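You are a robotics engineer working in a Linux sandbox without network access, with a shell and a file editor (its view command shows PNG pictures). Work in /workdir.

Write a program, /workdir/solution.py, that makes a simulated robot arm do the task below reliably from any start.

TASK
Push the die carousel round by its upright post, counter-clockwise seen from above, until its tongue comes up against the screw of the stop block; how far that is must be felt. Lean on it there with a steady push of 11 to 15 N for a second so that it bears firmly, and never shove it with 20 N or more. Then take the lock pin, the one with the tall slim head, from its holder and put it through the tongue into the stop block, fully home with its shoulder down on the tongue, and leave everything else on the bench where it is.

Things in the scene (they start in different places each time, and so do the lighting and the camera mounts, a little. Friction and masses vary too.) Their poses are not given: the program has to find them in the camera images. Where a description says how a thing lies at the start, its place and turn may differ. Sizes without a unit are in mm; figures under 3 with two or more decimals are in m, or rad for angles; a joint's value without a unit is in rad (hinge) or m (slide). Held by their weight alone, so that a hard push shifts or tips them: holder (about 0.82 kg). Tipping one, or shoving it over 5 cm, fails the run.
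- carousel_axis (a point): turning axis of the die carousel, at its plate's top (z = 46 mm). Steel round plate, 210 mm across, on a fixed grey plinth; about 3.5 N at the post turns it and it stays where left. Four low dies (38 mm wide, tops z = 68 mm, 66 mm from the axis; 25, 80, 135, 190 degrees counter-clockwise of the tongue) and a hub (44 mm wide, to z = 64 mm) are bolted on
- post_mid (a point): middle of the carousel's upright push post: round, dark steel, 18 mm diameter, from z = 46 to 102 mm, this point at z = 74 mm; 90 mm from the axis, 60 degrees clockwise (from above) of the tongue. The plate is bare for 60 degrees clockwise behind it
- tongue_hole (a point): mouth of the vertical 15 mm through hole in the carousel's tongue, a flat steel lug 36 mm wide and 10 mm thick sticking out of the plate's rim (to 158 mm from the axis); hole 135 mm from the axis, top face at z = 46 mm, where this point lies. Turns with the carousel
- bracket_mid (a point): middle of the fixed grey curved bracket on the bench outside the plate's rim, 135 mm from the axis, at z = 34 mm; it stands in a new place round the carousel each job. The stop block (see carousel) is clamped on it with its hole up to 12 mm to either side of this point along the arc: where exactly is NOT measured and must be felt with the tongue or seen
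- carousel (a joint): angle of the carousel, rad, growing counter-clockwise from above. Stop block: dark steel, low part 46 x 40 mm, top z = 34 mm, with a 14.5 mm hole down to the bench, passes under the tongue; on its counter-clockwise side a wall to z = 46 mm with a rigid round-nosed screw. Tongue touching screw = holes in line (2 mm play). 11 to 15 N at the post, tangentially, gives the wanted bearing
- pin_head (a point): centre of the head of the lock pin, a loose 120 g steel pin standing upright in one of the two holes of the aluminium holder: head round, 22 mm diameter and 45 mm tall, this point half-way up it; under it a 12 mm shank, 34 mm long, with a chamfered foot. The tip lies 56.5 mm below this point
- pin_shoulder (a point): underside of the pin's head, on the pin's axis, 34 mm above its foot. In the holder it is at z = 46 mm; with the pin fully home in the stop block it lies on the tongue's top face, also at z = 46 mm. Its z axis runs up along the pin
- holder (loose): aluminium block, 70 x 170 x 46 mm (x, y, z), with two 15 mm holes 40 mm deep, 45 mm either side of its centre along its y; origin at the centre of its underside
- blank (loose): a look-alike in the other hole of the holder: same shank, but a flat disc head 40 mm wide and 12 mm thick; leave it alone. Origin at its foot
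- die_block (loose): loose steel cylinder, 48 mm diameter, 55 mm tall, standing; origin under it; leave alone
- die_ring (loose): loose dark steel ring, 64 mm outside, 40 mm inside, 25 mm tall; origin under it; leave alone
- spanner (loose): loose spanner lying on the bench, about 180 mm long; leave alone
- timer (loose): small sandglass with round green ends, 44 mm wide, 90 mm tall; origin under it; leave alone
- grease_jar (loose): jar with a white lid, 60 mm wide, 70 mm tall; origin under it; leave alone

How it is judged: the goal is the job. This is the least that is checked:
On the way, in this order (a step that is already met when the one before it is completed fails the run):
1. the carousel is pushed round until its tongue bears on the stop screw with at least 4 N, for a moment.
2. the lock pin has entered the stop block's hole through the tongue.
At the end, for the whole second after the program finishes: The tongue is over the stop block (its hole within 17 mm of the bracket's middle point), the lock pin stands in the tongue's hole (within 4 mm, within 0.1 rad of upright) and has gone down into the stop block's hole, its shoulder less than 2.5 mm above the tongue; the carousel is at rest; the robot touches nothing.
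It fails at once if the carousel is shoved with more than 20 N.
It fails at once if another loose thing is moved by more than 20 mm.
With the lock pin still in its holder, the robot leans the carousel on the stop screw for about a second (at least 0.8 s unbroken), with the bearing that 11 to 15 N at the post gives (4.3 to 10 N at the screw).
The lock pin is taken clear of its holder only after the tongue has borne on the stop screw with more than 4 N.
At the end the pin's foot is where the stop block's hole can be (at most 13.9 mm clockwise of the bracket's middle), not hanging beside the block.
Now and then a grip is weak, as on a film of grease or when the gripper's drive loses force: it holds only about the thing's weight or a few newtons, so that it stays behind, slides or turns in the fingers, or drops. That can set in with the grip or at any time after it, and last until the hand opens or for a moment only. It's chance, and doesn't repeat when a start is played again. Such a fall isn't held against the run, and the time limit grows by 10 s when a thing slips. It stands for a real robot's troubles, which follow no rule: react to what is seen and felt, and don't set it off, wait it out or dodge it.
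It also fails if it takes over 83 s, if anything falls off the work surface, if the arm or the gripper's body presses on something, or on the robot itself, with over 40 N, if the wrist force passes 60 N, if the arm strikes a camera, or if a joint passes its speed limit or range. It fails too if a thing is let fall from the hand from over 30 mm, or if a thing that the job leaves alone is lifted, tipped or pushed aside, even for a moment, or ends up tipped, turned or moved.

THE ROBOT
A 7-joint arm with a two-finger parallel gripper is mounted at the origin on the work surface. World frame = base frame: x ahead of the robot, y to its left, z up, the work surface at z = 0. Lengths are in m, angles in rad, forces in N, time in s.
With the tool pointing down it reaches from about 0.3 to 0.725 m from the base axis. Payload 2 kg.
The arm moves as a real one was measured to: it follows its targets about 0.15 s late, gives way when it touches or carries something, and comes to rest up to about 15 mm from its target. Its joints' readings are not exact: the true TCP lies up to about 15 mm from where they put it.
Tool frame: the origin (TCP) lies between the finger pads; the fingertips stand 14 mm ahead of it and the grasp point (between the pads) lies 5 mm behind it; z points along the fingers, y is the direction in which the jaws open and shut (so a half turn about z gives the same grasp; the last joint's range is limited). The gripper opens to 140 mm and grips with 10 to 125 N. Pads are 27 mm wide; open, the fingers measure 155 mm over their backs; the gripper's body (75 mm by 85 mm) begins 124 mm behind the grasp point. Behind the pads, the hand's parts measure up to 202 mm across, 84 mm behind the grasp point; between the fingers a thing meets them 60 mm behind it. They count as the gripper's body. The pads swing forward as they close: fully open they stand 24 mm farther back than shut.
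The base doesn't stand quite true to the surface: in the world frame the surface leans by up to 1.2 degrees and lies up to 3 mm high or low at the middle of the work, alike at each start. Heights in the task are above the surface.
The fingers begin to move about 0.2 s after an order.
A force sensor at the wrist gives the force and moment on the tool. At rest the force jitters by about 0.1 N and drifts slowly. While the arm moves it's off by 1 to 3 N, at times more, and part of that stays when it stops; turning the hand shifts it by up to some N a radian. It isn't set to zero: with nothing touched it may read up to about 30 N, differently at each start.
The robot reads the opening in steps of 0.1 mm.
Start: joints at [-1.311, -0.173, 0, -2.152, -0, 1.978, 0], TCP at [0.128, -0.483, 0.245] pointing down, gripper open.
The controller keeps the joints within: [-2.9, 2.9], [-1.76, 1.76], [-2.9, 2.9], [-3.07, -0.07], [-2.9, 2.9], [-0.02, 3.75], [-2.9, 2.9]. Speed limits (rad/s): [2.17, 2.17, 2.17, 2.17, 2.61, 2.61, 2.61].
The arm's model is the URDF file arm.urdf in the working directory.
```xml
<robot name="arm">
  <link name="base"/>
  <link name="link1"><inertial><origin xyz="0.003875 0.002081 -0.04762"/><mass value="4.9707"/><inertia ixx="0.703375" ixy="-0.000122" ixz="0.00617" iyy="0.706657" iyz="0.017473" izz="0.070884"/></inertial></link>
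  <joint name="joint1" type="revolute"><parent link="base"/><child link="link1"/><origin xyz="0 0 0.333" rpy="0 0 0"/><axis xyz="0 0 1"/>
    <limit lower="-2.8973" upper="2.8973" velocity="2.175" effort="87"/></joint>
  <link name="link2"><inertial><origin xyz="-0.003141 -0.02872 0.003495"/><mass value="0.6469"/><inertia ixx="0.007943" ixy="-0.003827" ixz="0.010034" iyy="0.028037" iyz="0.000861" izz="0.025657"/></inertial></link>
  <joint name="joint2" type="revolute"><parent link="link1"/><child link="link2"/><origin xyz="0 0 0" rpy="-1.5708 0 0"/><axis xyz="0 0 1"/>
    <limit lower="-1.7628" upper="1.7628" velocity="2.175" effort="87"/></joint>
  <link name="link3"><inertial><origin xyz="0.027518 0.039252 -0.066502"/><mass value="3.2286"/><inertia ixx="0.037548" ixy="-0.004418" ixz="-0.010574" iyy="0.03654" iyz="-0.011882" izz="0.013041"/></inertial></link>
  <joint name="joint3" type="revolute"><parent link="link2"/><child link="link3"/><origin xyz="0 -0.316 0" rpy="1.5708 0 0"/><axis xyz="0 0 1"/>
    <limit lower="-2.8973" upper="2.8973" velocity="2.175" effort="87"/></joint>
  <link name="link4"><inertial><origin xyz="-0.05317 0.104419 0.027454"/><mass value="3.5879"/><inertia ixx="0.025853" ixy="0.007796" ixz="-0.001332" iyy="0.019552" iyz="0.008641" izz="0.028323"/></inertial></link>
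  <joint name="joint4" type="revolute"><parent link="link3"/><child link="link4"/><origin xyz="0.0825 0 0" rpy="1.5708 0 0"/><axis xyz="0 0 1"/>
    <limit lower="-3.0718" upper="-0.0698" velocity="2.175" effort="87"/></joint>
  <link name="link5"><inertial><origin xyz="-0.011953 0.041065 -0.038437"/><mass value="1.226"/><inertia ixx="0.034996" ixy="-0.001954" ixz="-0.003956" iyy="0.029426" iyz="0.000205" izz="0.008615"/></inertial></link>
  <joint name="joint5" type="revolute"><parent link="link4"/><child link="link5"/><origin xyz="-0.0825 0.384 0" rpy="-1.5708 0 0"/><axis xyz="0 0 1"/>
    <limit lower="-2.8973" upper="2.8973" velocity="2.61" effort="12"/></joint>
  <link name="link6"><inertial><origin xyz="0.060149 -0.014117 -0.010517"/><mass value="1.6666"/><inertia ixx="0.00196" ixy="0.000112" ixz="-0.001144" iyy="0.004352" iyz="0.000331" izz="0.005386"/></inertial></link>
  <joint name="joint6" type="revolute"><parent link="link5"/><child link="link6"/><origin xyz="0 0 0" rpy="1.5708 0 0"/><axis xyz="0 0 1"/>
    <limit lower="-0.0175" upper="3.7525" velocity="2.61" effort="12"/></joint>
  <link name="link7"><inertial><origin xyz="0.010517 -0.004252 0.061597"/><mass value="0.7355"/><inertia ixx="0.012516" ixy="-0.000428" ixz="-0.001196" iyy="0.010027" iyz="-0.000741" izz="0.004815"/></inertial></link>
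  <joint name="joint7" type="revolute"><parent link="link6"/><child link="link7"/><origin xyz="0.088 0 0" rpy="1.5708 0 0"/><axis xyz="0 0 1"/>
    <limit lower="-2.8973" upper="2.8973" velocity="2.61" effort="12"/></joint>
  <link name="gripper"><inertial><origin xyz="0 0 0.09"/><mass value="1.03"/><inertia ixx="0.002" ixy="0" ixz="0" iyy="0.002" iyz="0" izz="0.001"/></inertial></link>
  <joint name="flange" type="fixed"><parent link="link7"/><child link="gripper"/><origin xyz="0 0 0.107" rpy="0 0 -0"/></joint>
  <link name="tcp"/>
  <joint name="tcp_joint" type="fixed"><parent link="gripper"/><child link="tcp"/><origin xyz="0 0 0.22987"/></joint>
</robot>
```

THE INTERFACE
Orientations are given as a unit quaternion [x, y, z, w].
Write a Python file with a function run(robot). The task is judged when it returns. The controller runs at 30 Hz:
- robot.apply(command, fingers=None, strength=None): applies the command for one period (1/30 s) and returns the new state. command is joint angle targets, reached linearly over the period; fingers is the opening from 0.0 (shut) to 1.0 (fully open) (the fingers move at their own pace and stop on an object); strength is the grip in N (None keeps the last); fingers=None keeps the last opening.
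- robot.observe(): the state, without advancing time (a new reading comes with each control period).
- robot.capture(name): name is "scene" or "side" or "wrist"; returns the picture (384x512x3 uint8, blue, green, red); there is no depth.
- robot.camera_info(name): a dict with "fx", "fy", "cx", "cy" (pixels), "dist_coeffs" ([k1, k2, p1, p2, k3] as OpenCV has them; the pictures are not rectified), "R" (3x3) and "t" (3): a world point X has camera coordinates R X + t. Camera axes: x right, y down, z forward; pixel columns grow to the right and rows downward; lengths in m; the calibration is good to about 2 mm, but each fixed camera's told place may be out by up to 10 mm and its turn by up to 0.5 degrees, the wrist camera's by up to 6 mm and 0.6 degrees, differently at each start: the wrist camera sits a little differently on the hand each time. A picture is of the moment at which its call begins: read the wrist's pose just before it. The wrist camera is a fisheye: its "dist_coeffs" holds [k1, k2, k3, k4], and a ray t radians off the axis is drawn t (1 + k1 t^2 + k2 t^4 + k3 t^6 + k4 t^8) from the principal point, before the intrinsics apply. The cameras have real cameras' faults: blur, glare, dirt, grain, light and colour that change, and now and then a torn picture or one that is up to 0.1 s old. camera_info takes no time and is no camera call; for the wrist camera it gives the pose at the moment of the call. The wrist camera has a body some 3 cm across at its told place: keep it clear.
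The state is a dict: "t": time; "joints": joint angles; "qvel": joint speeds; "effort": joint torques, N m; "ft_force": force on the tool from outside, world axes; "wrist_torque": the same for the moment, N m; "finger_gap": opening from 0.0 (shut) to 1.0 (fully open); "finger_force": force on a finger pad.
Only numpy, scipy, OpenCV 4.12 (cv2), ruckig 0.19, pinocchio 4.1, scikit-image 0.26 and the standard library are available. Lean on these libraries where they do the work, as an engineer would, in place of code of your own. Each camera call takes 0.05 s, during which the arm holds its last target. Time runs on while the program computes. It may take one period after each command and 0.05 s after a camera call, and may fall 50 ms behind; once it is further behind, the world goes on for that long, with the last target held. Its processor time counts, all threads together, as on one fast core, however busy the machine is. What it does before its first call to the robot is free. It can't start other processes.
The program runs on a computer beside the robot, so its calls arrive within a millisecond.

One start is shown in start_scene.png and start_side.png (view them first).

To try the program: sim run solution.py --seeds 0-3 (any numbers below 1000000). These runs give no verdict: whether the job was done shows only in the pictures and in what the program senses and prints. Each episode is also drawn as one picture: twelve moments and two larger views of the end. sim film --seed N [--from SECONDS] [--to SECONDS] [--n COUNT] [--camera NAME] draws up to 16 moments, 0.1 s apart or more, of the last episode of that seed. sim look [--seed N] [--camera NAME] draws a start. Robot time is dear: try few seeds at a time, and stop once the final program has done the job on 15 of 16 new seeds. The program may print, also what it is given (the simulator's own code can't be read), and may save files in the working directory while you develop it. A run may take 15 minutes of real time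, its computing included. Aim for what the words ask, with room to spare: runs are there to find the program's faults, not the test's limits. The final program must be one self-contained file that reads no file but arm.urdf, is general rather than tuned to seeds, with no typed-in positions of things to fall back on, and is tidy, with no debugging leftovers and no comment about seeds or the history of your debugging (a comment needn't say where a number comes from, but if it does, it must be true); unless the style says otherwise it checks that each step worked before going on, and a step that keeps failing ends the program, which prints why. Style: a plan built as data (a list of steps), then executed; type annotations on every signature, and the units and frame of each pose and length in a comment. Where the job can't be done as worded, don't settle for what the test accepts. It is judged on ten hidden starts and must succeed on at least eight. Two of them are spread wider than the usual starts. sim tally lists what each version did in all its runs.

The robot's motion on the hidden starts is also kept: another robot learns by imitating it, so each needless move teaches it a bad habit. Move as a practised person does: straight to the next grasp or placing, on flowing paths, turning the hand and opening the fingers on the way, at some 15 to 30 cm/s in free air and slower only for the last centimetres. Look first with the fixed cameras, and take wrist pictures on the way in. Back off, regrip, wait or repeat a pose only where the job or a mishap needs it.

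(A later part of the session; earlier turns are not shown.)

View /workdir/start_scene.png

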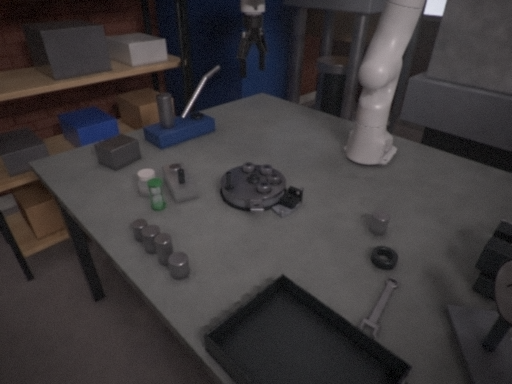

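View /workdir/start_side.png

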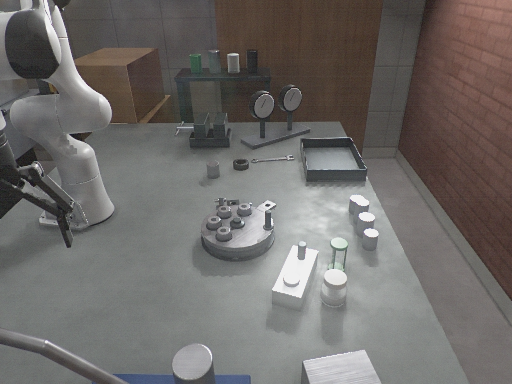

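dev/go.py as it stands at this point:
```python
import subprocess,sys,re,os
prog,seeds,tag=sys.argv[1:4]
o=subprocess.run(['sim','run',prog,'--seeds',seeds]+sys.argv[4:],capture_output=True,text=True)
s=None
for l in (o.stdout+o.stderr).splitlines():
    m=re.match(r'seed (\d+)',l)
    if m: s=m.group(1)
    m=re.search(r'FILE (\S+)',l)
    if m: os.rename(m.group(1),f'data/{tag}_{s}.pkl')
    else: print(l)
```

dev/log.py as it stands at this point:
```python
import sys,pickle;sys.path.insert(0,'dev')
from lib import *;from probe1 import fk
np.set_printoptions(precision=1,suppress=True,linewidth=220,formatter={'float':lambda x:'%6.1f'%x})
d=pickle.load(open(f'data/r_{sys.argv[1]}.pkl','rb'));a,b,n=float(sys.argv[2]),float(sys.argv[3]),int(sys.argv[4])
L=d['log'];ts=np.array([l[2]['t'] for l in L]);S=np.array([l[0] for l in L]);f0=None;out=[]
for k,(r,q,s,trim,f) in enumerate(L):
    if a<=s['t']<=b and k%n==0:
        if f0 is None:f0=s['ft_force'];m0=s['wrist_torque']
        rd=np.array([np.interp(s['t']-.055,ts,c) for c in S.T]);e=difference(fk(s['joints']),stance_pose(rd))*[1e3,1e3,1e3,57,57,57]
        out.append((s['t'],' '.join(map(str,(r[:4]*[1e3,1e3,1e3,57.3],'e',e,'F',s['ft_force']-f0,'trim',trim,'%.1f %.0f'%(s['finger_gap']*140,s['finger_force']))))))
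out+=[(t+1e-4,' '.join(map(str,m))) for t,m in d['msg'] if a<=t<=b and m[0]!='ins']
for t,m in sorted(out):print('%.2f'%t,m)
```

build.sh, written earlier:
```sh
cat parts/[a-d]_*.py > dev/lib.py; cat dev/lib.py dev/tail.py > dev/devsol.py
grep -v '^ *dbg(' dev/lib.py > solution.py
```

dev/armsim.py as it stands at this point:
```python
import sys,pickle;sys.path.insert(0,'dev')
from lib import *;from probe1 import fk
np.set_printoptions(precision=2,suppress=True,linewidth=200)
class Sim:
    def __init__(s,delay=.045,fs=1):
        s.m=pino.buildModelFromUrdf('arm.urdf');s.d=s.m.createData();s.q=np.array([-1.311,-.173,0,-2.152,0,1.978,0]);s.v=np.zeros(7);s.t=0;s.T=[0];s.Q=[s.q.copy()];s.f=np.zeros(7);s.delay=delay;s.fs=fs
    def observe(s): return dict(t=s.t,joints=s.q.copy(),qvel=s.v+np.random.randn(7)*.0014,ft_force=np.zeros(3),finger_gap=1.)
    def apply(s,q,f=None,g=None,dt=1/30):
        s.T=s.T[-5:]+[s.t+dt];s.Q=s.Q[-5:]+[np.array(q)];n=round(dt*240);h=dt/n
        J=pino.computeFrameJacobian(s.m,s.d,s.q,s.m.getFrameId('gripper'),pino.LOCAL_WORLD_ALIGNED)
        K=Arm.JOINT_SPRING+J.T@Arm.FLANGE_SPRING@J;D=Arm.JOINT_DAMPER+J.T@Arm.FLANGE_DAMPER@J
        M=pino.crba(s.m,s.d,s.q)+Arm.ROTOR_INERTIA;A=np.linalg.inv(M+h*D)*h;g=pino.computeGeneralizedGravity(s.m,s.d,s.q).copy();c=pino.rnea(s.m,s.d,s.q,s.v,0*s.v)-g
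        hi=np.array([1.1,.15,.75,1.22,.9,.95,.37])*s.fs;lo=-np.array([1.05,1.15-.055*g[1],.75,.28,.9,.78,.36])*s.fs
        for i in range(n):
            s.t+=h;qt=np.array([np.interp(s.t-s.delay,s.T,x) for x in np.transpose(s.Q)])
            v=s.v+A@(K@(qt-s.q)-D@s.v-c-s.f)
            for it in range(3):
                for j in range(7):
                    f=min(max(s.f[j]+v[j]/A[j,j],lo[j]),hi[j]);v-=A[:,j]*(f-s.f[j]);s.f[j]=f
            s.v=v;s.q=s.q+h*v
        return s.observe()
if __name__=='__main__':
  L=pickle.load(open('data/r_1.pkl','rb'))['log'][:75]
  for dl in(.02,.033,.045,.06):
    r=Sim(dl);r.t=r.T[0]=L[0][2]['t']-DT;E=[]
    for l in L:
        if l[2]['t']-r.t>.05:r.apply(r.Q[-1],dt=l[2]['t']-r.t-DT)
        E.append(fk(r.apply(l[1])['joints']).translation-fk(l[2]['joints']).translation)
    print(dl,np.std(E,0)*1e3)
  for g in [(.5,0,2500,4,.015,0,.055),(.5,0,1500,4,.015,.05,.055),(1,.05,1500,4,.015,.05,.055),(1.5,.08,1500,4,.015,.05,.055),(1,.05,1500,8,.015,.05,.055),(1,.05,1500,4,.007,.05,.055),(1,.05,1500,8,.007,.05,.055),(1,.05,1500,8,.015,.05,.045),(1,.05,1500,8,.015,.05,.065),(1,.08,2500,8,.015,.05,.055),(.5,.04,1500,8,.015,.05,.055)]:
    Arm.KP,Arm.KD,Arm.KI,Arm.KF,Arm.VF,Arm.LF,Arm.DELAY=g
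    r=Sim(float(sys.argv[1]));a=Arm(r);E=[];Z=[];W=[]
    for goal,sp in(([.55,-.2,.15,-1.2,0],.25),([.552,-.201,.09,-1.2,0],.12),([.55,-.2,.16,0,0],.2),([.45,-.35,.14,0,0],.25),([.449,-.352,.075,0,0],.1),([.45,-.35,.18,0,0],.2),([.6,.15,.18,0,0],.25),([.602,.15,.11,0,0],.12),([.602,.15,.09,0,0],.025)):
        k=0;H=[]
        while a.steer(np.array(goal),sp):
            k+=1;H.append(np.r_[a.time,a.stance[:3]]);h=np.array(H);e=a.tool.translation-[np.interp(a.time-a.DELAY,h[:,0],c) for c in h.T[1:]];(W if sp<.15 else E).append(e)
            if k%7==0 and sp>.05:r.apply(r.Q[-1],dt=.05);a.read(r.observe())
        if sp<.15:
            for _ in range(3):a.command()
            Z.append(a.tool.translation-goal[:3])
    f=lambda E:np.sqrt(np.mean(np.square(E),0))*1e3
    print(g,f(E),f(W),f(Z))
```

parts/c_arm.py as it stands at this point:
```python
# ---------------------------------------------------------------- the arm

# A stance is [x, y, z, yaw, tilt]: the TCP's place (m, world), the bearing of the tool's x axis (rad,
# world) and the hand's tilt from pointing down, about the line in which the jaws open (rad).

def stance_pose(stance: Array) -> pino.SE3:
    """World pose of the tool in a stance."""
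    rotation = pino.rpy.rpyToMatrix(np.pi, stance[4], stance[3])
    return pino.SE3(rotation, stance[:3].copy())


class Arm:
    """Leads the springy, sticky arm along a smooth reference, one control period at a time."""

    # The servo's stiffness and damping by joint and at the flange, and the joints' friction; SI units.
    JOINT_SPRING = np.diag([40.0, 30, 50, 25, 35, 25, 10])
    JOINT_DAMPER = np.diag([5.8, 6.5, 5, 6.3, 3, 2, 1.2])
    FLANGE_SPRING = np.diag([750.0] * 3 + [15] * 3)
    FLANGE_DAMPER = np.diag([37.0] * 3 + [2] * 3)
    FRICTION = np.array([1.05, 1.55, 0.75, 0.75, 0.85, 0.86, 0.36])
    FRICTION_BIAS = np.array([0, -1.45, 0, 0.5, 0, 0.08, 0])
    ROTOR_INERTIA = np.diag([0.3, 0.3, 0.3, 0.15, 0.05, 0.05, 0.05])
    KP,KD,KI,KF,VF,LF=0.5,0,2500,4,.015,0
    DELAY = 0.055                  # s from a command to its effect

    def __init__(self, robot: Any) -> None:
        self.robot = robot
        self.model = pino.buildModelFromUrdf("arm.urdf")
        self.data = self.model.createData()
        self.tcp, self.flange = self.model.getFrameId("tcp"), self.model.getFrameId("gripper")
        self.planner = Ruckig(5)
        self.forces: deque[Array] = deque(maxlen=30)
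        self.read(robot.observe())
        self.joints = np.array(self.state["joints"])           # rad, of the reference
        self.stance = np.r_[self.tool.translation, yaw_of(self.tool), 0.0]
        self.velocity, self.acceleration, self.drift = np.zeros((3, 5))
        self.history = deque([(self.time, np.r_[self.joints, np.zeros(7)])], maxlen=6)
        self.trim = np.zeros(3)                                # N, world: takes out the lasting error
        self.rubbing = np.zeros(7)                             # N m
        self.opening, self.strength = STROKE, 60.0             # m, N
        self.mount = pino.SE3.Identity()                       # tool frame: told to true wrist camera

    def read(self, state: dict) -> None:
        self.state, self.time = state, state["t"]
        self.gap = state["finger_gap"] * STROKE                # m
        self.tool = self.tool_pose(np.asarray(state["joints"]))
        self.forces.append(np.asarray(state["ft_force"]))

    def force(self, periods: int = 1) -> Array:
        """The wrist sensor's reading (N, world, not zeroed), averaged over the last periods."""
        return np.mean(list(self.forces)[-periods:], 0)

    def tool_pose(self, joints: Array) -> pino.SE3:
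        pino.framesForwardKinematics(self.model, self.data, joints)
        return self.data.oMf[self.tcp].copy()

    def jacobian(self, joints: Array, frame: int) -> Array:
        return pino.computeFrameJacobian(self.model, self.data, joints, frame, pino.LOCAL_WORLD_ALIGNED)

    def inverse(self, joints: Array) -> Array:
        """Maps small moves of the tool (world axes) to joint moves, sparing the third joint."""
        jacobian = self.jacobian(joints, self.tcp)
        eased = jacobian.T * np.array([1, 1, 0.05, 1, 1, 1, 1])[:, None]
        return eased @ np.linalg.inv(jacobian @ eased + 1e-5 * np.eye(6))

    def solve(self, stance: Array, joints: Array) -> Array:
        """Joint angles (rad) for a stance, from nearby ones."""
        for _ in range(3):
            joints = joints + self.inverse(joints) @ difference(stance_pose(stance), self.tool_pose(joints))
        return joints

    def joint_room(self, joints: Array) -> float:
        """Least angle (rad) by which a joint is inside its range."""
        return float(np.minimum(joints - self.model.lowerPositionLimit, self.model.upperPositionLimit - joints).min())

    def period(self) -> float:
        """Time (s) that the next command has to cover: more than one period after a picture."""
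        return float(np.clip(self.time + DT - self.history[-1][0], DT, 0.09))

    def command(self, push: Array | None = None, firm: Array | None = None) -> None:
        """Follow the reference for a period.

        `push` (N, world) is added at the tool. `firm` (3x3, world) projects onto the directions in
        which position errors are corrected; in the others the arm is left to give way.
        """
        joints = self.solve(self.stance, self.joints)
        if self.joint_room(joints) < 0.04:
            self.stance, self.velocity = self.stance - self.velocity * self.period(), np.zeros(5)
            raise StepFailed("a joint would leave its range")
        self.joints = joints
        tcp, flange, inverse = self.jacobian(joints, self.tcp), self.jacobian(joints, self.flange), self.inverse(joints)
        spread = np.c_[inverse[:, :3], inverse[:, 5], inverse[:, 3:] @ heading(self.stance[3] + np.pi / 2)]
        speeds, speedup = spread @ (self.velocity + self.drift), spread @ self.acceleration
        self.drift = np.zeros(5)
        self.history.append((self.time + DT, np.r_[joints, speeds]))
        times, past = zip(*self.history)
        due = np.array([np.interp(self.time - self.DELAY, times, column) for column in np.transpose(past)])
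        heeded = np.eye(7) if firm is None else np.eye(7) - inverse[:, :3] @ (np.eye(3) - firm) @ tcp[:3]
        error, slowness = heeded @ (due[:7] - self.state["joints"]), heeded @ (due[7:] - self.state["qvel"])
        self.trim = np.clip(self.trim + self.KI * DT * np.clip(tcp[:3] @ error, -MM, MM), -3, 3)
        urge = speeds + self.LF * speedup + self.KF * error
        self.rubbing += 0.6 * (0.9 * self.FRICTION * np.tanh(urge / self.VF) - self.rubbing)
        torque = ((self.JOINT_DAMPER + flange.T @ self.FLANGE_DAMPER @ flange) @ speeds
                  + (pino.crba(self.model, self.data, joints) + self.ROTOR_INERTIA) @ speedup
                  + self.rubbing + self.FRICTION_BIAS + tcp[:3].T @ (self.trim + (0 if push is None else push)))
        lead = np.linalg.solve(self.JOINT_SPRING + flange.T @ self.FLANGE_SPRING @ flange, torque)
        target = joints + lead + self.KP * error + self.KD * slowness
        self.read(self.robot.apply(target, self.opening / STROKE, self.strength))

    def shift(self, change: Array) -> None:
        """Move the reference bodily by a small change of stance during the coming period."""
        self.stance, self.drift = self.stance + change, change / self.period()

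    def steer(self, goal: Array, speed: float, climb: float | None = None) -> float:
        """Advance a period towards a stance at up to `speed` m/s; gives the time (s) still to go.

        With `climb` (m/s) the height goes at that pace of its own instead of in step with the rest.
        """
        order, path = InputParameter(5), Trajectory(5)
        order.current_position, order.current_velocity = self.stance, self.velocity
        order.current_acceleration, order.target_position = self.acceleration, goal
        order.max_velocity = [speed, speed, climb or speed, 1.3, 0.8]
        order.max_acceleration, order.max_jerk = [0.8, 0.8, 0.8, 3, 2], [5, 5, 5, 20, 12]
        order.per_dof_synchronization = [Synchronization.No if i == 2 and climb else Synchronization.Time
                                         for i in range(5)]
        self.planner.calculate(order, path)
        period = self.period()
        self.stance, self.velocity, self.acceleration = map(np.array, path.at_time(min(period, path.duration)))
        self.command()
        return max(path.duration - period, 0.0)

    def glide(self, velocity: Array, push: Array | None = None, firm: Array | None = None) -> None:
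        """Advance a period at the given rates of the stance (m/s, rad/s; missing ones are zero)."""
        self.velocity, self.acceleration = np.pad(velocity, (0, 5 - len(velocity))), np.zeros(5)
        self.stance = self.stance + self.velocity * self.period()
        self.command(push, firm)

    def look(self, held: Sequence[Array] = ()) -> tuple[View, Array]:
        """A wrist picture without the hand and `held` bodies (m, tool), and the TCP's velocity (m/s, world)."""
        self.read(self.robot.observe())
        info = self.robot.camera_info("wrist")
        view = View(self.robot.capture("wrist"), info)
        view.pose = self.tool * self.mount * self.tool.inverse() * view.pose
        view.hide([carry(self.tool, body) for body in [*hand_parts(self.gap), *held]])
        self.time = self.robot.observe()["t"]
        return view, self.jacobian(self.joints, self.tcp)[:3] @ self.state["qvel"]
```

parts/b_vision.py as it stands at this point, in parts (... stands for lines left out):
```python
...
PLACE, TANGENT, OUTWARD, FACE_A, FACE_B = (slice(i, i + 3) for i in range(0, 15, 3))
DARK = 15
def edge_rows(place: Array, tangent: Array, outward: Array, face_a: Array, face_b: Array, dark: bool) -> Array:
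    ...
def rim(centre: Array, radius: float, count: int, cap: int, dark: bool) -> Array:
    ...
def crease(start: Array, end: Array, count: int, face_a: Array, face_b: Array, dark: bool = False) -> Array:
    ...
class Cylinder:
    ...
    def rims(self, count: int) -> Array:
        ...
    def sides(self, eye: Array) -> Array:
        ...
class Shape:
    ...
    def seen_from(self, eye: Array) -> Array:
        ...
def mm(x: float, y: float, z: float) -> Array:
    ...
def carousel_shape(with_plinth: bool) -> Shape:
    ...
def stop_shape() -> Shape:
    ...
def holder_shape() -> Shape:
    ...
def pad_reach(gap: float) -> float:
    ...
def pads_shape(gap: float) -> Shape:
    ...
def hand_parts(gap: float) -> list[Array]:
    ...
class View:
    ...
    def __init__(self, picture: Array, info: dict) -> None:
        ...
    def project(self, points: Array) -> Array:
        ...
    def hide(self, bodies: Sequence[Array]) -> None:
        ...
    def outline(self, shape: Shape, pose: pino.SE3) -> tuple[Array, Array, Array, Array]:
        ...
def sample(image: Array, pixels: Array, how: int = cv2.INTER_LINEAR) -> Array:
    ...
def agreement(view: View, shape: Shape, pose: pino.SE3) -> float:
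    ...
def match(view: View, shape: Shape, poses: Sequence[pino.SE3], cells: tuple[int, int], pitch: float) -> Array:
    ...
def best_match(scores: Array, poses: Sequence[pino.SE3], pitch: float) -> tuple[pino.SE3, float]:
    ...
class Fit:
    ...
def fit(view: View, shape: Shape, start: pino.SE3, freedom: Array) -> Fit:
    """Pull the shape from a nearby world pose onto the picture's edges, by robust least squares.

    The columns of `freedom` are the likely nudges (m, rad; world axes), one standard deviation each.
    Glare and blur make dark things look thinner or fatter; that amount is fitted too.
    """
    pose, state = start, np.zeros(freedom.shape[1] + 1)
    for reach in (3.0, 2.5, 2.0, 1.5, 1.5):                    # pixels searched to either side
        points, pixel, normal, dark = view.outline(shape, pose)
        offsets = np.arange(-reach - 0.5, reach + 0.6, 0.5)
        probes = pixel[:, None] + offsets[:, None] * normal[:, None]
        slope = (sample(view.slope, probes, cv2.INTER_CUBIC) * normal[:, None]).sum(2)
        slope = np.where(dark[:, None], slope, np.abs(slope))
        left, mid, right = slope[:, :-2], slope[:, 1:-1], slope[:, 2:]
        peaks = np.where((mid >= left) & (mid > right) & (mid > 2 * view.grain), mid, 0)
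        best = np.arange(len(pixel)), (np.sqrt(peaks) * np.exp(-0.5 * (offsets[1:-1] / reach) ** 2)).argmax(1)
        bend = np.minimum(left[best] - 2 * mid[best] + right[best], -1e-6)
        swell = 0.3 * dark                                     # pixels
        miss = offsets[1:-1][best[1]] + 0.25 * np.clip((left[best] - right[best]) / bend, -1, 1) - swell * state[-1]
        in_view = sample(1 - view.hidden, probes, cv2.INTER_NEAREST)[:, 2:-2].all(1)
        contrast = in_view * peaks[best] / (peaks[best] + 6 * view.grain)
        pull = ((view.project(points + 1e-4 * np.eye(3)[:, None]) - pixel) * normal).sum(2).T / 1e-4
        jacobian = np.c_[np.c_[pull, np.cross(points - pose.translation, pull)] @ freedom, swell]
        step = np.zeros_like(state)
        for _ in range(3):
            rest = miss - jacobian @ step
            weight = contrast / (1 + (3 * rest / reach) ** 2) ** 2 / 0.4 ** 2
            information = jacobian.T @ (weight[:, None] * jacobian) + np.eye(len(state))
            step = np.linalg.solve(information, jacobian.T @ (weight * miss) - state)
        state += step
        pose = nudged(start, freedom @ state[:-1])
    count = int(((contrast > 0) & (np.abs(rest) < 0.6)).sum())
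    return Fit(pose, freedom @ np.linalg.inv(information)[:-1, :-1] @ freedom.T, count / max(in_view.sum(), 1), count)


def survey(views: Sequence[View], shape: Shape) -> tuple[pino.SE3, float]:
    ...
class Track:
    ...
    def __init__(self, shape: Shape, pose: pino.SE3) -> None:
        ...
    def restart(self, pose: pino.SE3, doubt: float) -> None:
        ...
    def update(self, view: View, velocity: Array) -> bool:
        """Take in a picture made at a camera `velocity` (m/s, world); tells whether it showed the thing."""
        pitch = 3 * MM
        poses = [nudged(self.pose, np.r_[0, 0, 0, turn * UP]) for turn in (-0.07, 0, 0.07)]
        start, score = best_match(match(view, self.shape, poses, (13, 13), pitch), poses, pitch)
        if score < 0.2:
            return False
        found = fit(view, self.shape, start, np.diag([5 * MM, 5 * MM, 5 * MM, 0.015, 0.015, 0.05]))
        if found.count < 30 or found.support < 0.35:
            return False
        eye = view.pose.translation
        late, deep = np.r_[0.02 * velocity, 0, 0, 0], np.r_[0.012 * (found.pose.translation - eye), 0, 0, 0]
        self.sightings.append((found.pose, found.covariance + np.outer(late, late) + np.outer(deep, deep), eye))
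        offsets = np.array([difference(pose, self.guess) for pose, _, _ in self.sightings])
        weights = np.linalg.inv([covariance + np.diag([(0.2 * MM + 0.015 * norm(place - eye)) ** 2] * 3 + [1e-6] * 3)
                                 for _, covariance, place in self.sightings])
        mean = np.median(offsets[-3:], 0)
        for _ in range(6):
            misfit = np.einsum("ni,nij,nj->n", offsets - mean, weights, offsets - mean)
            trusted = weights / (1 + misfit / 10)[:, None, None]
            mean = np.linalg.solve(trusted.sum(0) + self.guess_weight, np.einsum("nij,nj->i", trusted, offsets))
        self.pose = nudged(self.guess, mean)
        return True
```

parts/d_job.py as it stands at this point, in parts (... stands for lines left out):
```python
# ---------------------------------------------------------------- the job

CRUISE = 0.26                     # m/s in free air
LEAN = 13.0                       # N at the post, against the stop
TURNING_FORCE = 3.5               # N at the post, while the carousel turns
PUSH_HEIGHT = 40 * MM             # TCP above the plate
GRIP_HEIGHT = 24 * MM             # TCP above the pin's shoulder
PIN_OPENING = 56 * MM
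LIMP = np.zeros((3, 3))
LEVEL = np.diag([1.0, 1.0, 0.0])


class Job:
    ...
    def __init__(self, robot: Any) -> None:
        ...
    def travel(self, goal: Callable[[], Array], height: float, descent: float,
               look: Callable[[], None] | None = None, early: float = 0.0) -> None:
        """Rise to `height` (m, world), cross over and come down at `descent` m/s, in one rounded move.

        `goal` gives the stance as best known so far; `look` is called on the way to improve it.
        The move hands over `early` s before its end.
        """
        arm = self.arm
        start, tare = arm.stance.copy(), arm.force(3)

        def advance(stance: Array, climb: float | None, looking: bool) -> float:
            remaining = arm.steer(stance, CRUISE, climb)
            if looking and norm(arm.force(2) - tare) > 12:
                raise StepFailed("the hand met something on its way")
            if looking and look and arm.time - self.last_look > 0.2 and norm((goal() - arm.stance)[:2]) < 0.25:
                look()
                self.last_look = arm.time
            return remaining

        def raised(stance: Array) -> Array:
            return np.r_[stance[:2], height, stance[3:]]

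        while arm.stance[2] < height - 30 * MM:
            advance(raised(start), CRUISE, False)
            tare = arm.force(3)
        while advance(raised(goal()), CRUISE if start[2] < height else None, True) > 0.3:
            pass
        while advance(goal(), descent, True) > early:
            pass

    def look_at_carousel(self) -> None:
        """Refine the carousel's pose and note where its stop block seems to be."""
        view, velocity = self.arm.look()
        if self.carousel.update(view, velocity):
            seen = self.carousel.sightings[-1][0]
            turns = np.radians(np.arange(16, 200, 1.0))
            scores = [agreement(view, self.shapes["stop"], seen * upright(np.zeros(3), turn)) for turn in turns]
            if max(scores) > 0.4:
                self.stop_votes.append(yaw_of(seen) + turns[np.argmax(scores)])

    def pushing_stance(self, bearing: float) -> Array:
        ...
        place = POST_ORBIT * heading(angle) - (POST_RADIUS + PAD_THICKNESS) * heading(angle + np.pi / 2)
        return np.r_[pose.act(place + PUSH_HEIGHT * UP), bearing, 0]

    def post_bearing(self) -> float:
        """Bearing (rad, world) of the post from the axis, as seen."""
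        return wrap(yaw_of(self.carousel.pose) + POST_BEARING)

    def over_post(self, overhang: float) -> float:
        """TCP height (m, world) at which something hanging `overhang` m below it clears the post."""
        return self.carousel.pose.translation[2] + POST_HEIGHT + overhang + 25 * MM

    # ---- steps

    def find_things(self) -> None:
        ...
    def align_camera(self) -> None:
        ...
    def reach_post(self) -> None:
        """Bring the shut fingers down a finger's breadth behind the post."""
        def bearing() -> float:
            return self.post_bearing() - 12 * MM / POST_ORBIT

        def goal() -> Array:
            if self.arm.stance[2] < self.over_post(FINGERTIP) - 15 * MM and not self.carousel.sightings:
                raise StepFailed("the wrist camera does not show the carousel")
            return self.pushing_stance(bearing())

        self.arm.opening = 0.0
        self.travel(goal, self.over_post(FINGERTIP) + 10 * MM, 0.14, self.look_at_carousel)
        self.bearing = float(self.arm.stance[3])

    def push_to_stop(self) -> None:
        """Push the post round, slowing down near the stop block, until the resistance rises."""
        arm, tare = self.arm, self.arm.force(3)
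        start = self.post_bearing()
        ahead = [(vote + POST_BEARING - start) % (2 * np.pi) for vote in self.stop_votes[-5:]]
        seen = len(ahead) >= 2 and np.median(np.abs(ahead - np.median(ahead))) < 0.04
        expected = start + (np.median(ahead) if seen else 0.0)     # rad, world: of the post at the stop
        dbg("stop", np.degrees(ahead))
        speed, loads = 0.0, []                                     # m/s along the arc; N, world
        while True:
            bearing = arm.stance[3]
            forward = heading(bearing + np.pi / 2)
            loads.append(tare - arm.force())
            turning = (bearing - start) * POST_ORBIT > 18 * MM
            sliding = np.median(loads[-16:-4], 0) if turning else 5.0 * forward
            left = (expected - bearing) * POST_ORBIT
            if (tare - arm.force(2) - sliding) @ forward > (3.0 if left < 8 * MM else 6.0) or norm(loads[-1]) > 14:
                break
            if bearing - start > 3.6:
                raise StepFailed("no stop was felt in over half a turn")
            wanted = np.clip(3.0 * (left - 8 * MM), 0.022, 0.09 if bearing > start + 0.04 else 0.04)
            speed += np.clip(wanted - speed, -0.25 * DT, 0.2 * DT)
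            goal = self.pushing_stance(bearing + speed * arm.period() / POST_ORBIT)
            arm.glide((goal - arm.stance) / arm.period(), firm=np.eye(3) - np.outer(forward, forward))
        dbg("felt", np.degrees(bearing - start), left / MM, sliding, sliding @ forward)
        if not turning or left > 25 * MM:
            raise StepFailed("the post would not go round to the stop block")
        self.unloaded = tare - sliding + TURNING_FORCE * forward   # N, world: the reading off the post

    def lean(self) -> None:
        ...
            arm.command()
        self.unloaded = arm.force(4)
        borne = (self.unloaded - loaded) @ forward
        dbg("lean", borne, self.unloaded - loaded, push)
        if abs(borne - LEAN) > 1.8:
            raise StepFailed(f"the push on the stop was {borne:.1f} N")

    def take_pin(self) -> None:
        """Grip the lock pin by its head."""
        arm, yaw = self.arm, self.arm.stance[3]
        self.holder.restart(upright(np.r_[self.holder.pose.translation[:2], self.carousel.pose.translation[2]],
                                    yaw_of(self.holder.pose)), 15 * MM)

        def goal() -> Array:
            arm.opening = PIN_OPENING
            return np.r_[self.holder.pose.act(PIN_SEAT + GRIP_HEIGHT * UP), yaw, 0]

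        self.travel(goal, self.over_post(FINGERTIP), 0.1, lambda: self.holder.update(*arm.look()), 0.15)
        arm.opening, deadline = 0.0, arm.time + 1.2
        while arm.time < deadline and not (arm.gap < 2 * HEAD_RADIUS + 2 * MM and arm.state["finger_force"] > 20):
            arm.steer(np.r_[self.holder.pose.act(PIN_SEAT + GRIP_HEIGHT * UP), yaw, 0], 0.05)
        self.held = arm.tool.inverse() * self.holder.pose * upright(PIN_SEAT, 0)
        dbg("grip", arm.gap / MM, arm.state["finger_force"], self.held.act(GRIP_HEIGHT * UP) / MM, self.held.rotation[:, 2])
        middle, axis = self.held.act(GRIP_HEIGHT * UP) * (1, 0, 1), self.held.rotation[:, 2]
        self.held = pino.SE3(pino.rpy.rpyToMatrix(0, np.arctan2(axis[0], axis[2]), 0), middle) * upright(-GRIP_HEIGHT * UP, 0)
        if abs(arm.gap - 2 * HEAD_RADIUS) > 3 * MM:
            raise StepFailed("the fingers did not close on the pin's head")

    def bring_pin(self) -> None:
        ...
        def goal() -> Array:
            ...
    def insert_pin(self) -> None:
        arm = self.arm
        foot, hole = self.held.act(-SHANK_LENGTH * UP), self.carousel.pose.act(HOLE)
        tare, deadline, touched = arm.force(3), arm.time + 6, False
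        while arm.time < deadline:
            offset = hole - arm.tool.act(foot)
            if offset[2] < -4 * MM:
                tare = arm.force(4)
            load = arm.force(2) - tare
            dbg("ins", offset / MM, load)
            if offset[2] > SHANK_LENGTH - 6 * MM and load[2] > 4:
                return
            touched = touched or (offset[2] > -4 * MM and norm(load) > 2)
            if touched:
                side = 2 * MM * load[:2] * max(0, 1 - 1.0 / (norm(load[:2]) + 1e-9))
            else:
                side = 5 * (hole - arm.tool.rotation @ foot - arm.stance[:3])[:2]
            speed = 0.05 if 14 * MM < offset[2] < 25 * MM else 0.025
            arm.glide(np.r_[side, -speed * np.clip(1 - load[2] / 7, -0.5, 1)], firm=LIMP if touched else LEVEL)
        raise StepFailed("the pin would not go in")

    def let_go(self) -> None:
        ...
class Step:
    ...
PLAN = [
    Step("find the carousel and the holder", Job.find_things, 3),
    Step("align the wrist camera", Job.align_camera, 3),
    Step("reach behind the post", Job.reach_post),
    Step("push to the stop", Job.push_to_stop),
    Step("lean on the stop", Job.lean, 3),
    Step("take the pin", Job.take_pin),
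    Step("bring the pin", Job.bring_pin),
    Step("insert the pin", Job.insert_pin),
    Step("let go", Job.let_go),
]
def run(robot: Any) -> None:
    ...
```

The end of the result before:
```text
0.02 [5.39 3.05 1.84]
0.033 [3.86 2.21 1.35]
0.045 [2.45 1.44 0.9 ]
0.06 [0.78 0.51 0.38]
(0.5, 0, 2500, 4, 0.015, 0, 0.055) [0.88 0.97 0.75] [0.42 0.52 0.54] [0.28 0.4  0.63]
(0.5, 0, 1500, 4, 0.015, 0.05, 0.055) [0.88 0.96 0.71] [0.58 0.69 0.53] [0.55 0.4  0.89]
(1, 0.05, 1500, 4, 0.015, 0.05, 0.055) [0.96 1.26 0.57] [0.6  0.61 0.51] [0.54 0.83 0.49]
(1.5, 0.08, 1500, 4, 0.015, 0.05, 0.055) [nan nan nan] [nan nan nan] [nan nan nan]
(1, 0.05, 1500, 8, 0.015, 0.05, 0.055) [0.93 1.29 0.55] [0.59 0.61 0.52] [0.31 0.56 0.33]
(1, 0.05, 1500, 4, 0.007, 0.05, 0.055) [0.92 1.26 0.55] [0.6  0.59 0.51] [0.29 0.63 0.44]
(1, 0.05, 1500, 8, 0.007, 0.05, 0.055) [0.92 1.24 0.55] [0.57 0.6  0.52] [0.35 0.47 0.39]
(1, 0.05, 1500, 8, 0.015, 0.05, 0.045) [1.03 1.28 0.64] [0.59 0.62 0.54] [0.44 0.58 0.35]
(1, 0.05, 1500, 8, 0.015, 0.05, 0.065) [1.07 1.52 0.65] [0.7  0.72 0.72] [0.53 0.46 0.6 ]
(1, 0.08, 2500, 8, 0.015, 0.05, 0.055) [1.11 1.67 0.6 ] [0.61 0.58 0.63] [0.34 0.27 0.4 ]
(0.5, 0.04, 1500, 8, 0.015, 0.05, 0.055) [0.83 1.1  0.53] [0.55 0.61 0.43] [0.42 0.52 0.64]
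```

```bash
cd /workdir; python3 - <<'E'
import re
p='dev/armsim.py';s=open(p).read()
s=s.replace("(.02,.033,.045,.06)","(.063,.067,.072)")
s=re.sub(r"for g in \[.*\]:","for g in [(.5,0,2500,4,.015,0,.067),(.5,0,2500,6,.01,.05,.067),(.5,0,4000,6,.01,.05,.067),(.8,0,2500,6,.01,.05,.067),(.8,.03,2500,6,.01,.05,.067),(.8,.03,4000,6,.01,.05,.067),(.5,.03,2500,6,.006,.05,.067),(.3,0,2500,6,.006,.05,.067),(.5,.02,2500,10,.008,.05,.067)]:",s)
open(p,'w').write(s)
E
OMP_NUM_THREADS=1 python3 dev/armsim.py .067
```

```text
0.063 [0.54 0.35 0.31]
0.067 [0.52 0.24 0.26]
0.072 [0.93 0.4  0.32]
(0.5, 0, 2500, 4, 0.015, 0, 0.067) [1.02 1.14 0.97] [0.51 0.53 0.72] [0.35 0.14 0.43]
(0.5, 0, 2500, 6, 0.01, 0.05, 0.067) [0.99 0.92 0.97] [0.41 0.29 0.63] [0.36 0.33 0.61]
(0.5, 0, 4000, 6, 0.01, 0.05, 0.067) [1.03 1.   1.02] [0.68 0.4  0.75] [0.52 0.3  0.69]
(0.8, 0, 2500, 6, 0.01, 0.05, 0.067) [1.15 1.24 0.97] [0.87 0.99 0.79] [0.69 1.06 0.59]
(0.8, 0.03, 2500, 6, 0.01, 0.05, 0.067) [1.05 1.13 0.77] [0.53 0.48 0.66] [0.75 0.46 0.55]
(0.8, 0.03, 4000, 6, 0.01, 0.05, 0.067) [1.08 1.19 0.86] [0.74 0.48 0.77] [0.89 0.34 0.57]
(0.5, 0.03, 2500, 6, 0.006, 0.05, 0.067) [0.96 1.03 0.72] [0.42 0.32 0.51] [0.46 0.25 0.41]
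(0.3, 0, 2500, 6, 0.006, 0.05, 0.067) [0.94 0.88 0.87] [0.32 0.33 0.6 ] [0.35 0.31 0.44]
(0.5, 0.02, 2500, 10, 0.008, 0.05, 0.067) [0.97 0.98 0.77] [0.44 0.28 0.53] [0.4  0.35 0.39]
```

```bash
cd /workdir; python3 - <<'E'
p='parts/c_arm.py';s=open(p).read()
s=s.replace("    KP,KD,KI,KF,VF,LF=0.5,0,2500,4,.015,0\n","").replace("DELAY = 0.055 ","DELAY = 0.067 ")
for k,v in dict(KP=0.4,KD=0.02,KI=2500,KF=7,VF=0.008,LF=0.05).items(): s=s.replace("self."+k,str(v))
open(p,'w').write(s)
p='parts/b_vision.py';s=open(p).read()
s=s.replace("0.015 * norm(place - eye)","0.03 * norm(place - eye)").replace("swell = 0.3 * dark","swell = 0.5 * dark")
open(p,'w').write(s)
p='parts/d_job.py';s=open(p).read()
def between(s,a,b,new): i=s.index(a);j=s.index(b,i);return s[:i]+new+s[j:]
s=s.replace("PUSH_HEIGHT = 40","PUSH_HEIGHT = 51")
s=between(s,"        start, tare = arm.stance.copy()","    def look_at_carousel",'''        start, tare = arm.stance.copy(), arm.force(3)
        aim, aim_rate = goal(), np.zeros(5)        # follows the goal smoothly as the pictures move it

        def advance(level: float | None, climb: float | None) -> float:
            aim_rate[:] += 0.4 * (6 * (goal() - aim) - aim_rate)
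            change = aim_rate * arm.period()
            aim[:] += change
            arm.shift(change * (1, 1, level is None, 1, 1))
            remaining = arm.steer(np.r_[aim[:2], level or aim[2], aim[3:]], CRUISE, climb)
            if norm(arm.force(2) - tare) > 12:
                raise StepFailed("the hand met something on its way")
            if look and arm.time - self.last_look > 0.18 and norm((aim - arm.stance)[:2]) < 0.25 and remaining > early:
                look()
                self.last_look = arm.time
            return remaining

        while arm.stance[2] < height - 35 * MM:
            arm.steer(np.r_[start[:2], height, start[3:]], CRUISE, CRUISE)
        while advance(height, CRUISE if start[2] < height else None) > 0.35:
            pass
        while advance(None, descent) > early:
            pass

''')
s=between(s,"    def over_post","    def over_post",'''    def felt_bearing(self) -> float:
        """Bearing (rad, world) of a post that touches the pushing finger."""
        x, y, _ = self.arm.tool.translation - self.carousel.pose.act(PUSH_HEIGHT * UP)
        bearing = np.arctan2(y, x) + np.arctan((POST_RADIUS + PAD_THICKNESS) / POST_ORBIT)
        return self.arm.stance[3] + wrap(bearing - self.arm.stance[3])

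''')
s=s.replace("        self.bearing = float(self.arm.stance[3])\n","").replace("0.14, self.look_at_carousel)","0.14, self.look_at_carousel, 0.07)")
s=between(s,"        speed, loads = 0.0, []","    def take_pin",'''        speed, loads = 0.0, []                                     # m/s along the arc; N on the post, world
        astray = arm.stance - self.pushing_stance(arm.stance[3])
        while True:
            bearing = self.felt_bearing()
            forward = heading(bearing + np.pi / 2)
            gone, left = (bearing - start) * POST_ORBIT, (expected - bearing) * POST_ORBIT    # m of arc
            loads.append(tare - arm.force())
            turning = gone > 25 * MM
            sliding = np.median(loads[-20:-6], 0) if turning else 5.0 * forward
            rise = (np.mean(loads[-2:], 0) - sliding) @ forward
            if rise > (3.0 if left < 8 * MM and turning else 6.0) or norm(loads[-1]) > 14:
                break
            if bearing - start > 3.6:
                raise StepFailed("no stop was felt in over half a turn")
            wanted = np.clip(3.0 * (left - 12 * MM), 0.022, 0.1 if gone > 3 * MM else 0.04)
            speed += np.clip(wanted - speed, -0.25 * DT, 0.2 * DT)
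            astray *= 0.8
            goal = self.pushing_stance(arm.stance[3] + speed * arm.period() / POST_ORBIT) + astray
            self.push = TURNING_FORCE * np.clip(gone / (3 * MM) + 1, 0, 1) * forward
            arm.glide((goal - arm.stance) / arm.period(), self.push, np.eye(3) - np.outer(forward, forward))
        dbg("felt", np.degrees(bearing - start), left / MM, sliding, sliding @ forward)
        if not turning or left > 25 * MM:
            raise StepFailed("the post would not go round to the stop block")
        self.unloaded = tare - sliding + TURNING_FORCE * forward   # N, world: the reading off the post

    def lean(self) -> None:
        """Bear on the stop with a steady force, ease off, and check the force against the free reading."""
        arm = self.arm
        forward = heading(self.felt_bearing() + np.pi / 2)
        push, steady, deadline = self.push, 0, arm.time + 6
        while steady * DT < 1.2:
            shortfall = LEAN * forward - (self.unloaded - arm.force(2))
            along = shortfall @ forward
            push = push + DT * (4.5 * along * forward + 1.0 * (shortfall - along * forward))
            steady = steady + 1 if abs(along) < 1.2 else 0
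            if arm.time > deadline or norm(push) > 22:
                raise StepFailed("the push on the stop would not settle")
            arm.glide(np.zeros(3), push, LIMP)
        loaded, contact = arm.force(25), arm.tool.translation.copy()
        turn = wrap(self.felt_bearing() - self.post_bearing())
        self.carousel.restart(self.carousel.pose * upright(np.zeros(3), turn), 4 * MM)
        clear = np.r_[contact - 7 * MM * forward, arm.stance[3:]]
        while arm.steer(clear, 0.05):
            pass
        for _ in range(4):
            arm.command()
        self.unloaded = arm.force(4)
        borne = (self.unloaded - loaded) @ forward
        dbg("lean", borne, self.unloaded - loaded, push)
        if abs(borne - LEAN) > 1.8:
            raise StepFailed(f"the push on the stop was {borne:.1f} N")

''')
s=s.replace("abs(arm.gap - 2 * HEAD_RADIUS) > 3 * MM","abs(arm.gap - 2 * HEAD_RADIUS) > 6 * MM")
s=s.replace("load[2] > 4:\n","load[2] > 4:\n                dbg('home', offset / MM, load, arm.state['finger_force'], arm.gap / MM)\n")
open(p,'w').write(s)
E
sh dev/build.sh; time python3 dev/go.py dev/devsol.py 2-5 r; python3 dev/log.py 2 3 19 4
```

```text
seed 2: ran (9.43 s, 0.62 s of it while the program computed)
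  peaks (forces smoothed over 0.04 s; joint_speed as a share of its limit): {'wrist_N': 17.5, 'joint_speed': 0.41}
  printed:
    0.00 survey [ 0.484 -0.023  0.046] -0.499 0.344 [ 0.424 -0.285  0.046] 0.266 0.511
    0.00 mount [ 5.293 -1.404  0.308] 0.947
    3.10 stop [59.997 59.854 59.952 59.129 59.201]
    5.43 felt 58.973 1.385 [ 0.392  4.473 -2.543] 4.067
    7.63 lean 14.133 [ 3.666 14.21   0.069] [ 9.293  8.98  -1.693]
    8.0 s: could not take the pin: the hand met something on its way
    Giving up.
seed 3: ran (9.59 s, 0.59 s of it while the program computed)
  peaks (forces smoothed over 0.04 s; joint_speed as a share of its limit): {'wrist_N': 22.5, 'joint_speed': 0.38}
  printed:
    0.00 survey [ 0.467 -0.021  0.046] 0.129 0.457 [ 0.608 -0.349  0.046] 3.013 0.487
    0.00 mount [ 1.105 -0.137 -3.548] 1.000
    3.14 stop [66.798 67.667 67.059 67.077 67.089]
    5.64 felt 66.877 0.314 [-3.519  3.81  -2.221] 4.550
    7.84 lean 13.956 [-5.905 12.908 -1.667] [-2.419 12.421  0.352]
    8.1 s: could not take the pin: the hand met something on its way
    Giving up.
seed 4: ran (9.79 s, 0.56 s of it while the program computed)
  peaks (forces smoothed over 0.04 s; joint_speed as a share of its limit): {'wrist_N': 19.31, 'joint_speed': 0.4}
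  printed:
    0.00 survey [0.55  0.077 0.046] -0.101 0.367 [ 0.419 -0.222  0.046] -2.697 0.469
    0.00 mount [ 0.21  -0.379  3.546] 1.000
    3.44 stop [67.299 67.812 66.868 67.072 67.128]
    5.94 felt 66.880 0.390 [-3.383  4.416 -2.143] 4.480
    8.04 lean 14.405 [-3.086 14.348 -1.595] [ 0.471 10.937  0.04 ]
    8.3 s: could not take the pin: the hand met something on its way
    Giving up.
seed 5: ran (9.96 s, 0.56 s of it while the program computed)
  peaks (forces smoothed over 0.04 s; joint_speed as a share of its limit): {'wrist_N': 19.69, 'joint_speed': 0.39}
  printed:
    0.00 survey [0.563 0.114 0.046] 0.178 0.380 [ 0.439 -0.217  0.046] -0.328 0.469
    0.00 mount [-3.283 -1.55   1.69 ] 1.000
    3.61 stop [61.369 59.02  59.119 59.126]
    6.08 felt 59.603 -0.754 [-3.431  4.717  0.808] 5.217
    8.21 lean 14.278 [-5.246 13.6    1.9  ] [-1.341 10.387 -0.132]
    8.5 s: could not take the pin: the hand met something on its way
    Giving up.
seed 2 drawn, picture: /workdir/pics/film_23_2.png
seed 3 drawn, picture: /workdir/pics/film_23_3.png
seed 4 drawn, picture: /workdir/pics/film_23_4.png
seed 5 drawn, picture: /workdir/pics/film_23_5.png
4 run
3.02 [ 450.8 -126.0   96.7  -96.6] e [   0.2    0.0    1.4    0.1   -0.0   -0.0] F [   0.0    0.0    0.0] trim [   1.1   -0.1   -1.6] 0.0 0
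3.10 STEP push to the stop
3.10 stop [  60.0   59.9   60.0   59.1   59.2]
3.20 [ 452.8 -125.9   95.7  -95.9] e [  -0.2    0.7   -0.8    0.1    0.0   -0.3] F [  -0.3    0.3    1.1] trim [   1.1   -0.2   -1.6] 0.0 0
3.33 [ 457.4 -126.8   95.7  -92.9] e [  -1.5    0.3   -0.5   -0.0   -0.0   -0.9] F [  -0.2    0.1    1.1] trim [   1.1   -0.4   -1.3] 0.0 0
3.47 [ 462.7 -127.8   95.7  -89.5] e [   0.1   -0.3    0.6   -0.0   -0.3   -0.6] F [  -0.6    0.3    1.6] trim [   1.1   -0.4   -1.3] 0.0 0
3.60 [ 468.1 -128.4   95.7  -86.1] e [  -2.2   -0.3    0.1    0.1    0.3   -0.4] F [  -5.3    0.2    4.3] trim [   1.1   -0.2   -1.4] -0.0 3
3.73 [ 473.7 -128.8   95.6  -82.6] e [  -2.5   -0.5    0.1    0.0    0.3   -0.4] F [  -5.1   -1.0    2.5] trim [   1.1   -0.1   -1.5] -0.0 2
3.87 [ 482.3 -128.8   95.6  -77.2] e [  -2.7   -0.7    0.2    0.0    0.1   -0.9] F [  -5.5   -1.3    2.6] trim [   1.1    0.0   -1.5] -0.0 3
4.00 [ 494.4 -127.3   95.5  -69.6] e [  -3.2   -1.3    0.2   -0.1   -0.1   -1.2] F [  -4.7   -0.9    1.7] trim [   1.0    0.2   -1.6] -0.0 3
4.13 [ 507.4 -123.8   95.5  -61.1] e [  -3.5   -2.1    0.3   -0.1    0.1   -1.0] F [  -5.6   -2.6    2.7] trim [   1.0    0.4   -1.7] -0.0 3
4.27 [ 519.8 -118.4   95.4  -52.6] e [  -1.9   -2.2    0.3    0.0    0.0   -0.9] F [  -3.7   -2.5    3.0] trim [   0.8    0.7   -1.8] -0.0 3
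4.40 [ 529.8 -112.4   95.3  -45.3] e [  -0.1   -1.6    0.3    0.0   -0.1   -0.6] F [  -3.8   -3.0    3.1] trim [   0.6    1.0   -1.9] -0.0 3
4.53 [ 535.4 -108.1   95.3  -40.8] e [   2.5    0.6    0.3    0.0   -0.2   -0.0] F [  -2.5   -2.5    3.9] trim [   0.3    1.3   -2.0] -0.0 2
4.67 [ 537.9 -105.9   95.3  -38.8] e [   4.1    2.5    0.2    0.0   -0.3    0.2] F [  -0.4   -2.3    3.5] trim [  -0.0    1.7   -2.0] -0.0 2
4.80 [ 540.1 -103.9   95.2  -36.9] e [   3.3    2.0    0.2    0.1   -0.3   -0.2] F [  -0.3   -3.3    2.7] trim [  -0.4    2.0   -2.1] -0.0 2
4.93 [ 542.3 -101.8   95.2  -35.0] e [   2.2    0.9    0.2    0.1   -0.3   -0.3] F [  -0.6   -4.2    2.6] trim [  -0.7    2.3   -2.2] -0.0 2
5.07 [ 544.3  -99.7   95.2  -33.1] e [   1.9    0.7    0.2    0.1   -0.3   -0.3] F [  -0.2   -4.4    2.7] trim [  -1.0    2.5   -2.3] -0.0 2
5.20 [ 546.3  -97.5   95.2  -31.3] e [   2.1    1.1    0.2    0.1   -0.3   -0.3] F [   0.5   -4.5    2.5] trim [  -1.4    2.8   -2.4] -0.0 2
5.33 [ 548.2  -95.2   95.2  -29.4] e [   0.8   -0.7    0.3   -0.1   -0.1   -0.3] F [  -0.5   -6.2    4.0] trim [  -1.7    3.0   -2.4] -0.0 3
5.43 STEP lean on the stop
5.43 felt 58.972797645133866 1.3849350210871103 [   0.4    4.5   -2.5] 4.066663223282814
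5.47 [ 549.6  -93.4   95.2  -28.0] e [  -0.8   -3.0    0.3   -0.1   -0.0   -0.4] F [  -1.0   -8.5    3.7] trim [  -1.9    3.0   -2.5] -0.0 4
5.60 [ 549.6  -93.4   95.2  -28.0] e [  -0.9   -3.3    0.3   -0.1    0.0    0.1] F [  -1.6   -9.1    3.6] trim [  -1.9    3.0   -2.5] -0.0 5
5.73 [ 549.6  -93.4   95.2  -28.0] e [  -0.8   -3.1    0.4   -0.1    0.0    0.1] F [  -1.6  -11.6    2.9] trim [  -1.9    3.0   -2.5] -0.0 6
5.87 [ 549.6  -93.4   95.2  -28.0] e [  -0.7   -3.0    0.4   -0.1    0.0    0.1] F [  -2.0  -13.0    1.8] trim [  -1.9    3.0   -2.5] -0.0 6
6.00 [ 549.6  -93.4   95.2  -28.0] e [  -0.7   -3.0    0.4   -0.1    0.0    0.1] F [  -2.2  -13.4    1.0] trim [  -1.9    3.0   -2.5] -0.0 7
6.13 [ 549.6  -93.4   95.2  -28.0] e [  -0.7   -2.9    0.5   -0.1   -0.0    0.1] F [  -2.4  -13.6    0.6] trim [  -1.9    3.0   -2.5] -0.0 7
6.27 [ 549.6  -93.4   95.2  -28.0] e [  -0.7   -2.9    0.5   -0.1   -0.0    0.1] F [  -2.4  -13.8    0.4] trim [  -1.9    3.0   -2.5] -0.0 7
6.40 [ 549.6  -93.4   95.2  -28.0] e [  -0.6   -2.9    0.5   -0.1   -0.0    0.1] F [  -2.9  -13.8    0.6] trim [  -1.9    3.0   -2.5] -0.0 7
6.53 [ 549.6  -93.4   95.2  -28.0] e [  -0.6   -2.9    0.5   -0.1   -0.0    0.1] F [  -3.2  -13.7    1.0] trim [  -1.9    3.0   -2.5] -0.0 7
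6.67 [ 549.6  -93.4   95.2  -28.0] e [  -0.6   -2.9    0.5   -0.1   -0.0    0.1] F [  -3.7  -13.6    1.2] trim [  -1.9    3.0   -2.5] -0.0 7
6.80 [ 549.6  -93.4   95.2  -28.0] e [  -0.6   -2.9    0.5   -0.1   -0.0    0.1] F [  -3.8  -13.5    1.4] trim [  -1.9    3.0   -2.5] -0.0 7
6.93 [ 549.6  -93.4   95.2  -28.0] e [  -0.5   -2.9    0.5   -0.1   -0.0    0.1] F [  -4.0  -13.5    1.7] trim [  -1.9    3.0   -2.5] -0.0 7
7.07 [ 549.6  -93.4   95.2  -28.0] e [  -0.5   -2.9    0.5   -0.1   -0.0    0.1] F [  -4.1  -13.5    1.7] trim [  -1.9    3.0   -2.5] -0.0 7
7.20 [ 548.9  -94.3   95.3  -28.0] e [  -0.7   -3.2    0.3   -0.1    0.0    0.1] F [  -2.7   -9.8    4.8] trim [  -1.8    3.0   -2.6] -0.0 6
7.33 [ 547.0  -99.8   95.4  -28.0] e [  -2.4    1.1   -2.3    0.1    0.3   -0.1] F [  -0.3    0.5    0.9] trim [  -1.5    3.0   -2.5] -0.0 0
7.47 [ 545.6 -102.4   95.6  -28.0] e [  -2.7    5.9   -4.0    0.2    0.5   -0.0] F [  -0.3    0.9    0.5] trim [  -1.1    2.7   -2.2] -0.0 0
7.60 [ 545.6 -102.4   95.6  -28.0] e [  -1.7    3.0   -2.8    0.1    0.4   -0.1] F [   0.3    0.5    1.4] trim [  -0.8    2.4   -1.9] -0.0 0
7.63 STEP take the pin
7.63 lean 14.133075972961132 [   3.7   14.2    0.1] [   9.3    9.0   -1.7]
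7.73 [ 545.6 -102.4   96.5  -28.0] e [  -1.4    1.1   -1.9    0.1    0.3   -0.1] F [  -0.1    0.6    0.5] trim [  -0.5    2.0   -1.5] -0.0 0
7.87 [ 545.6 -102.4  105.6  -28.0] e [  -0.7    0.9   -2.5    0.1    0.1   -0.1] F [  -0.5    0.6   -0.5] trim [  -0.2    1.7   -1.2] 6.0 0

real	0m21.014s
user	0m0.066s
sys	0m0.012s
```

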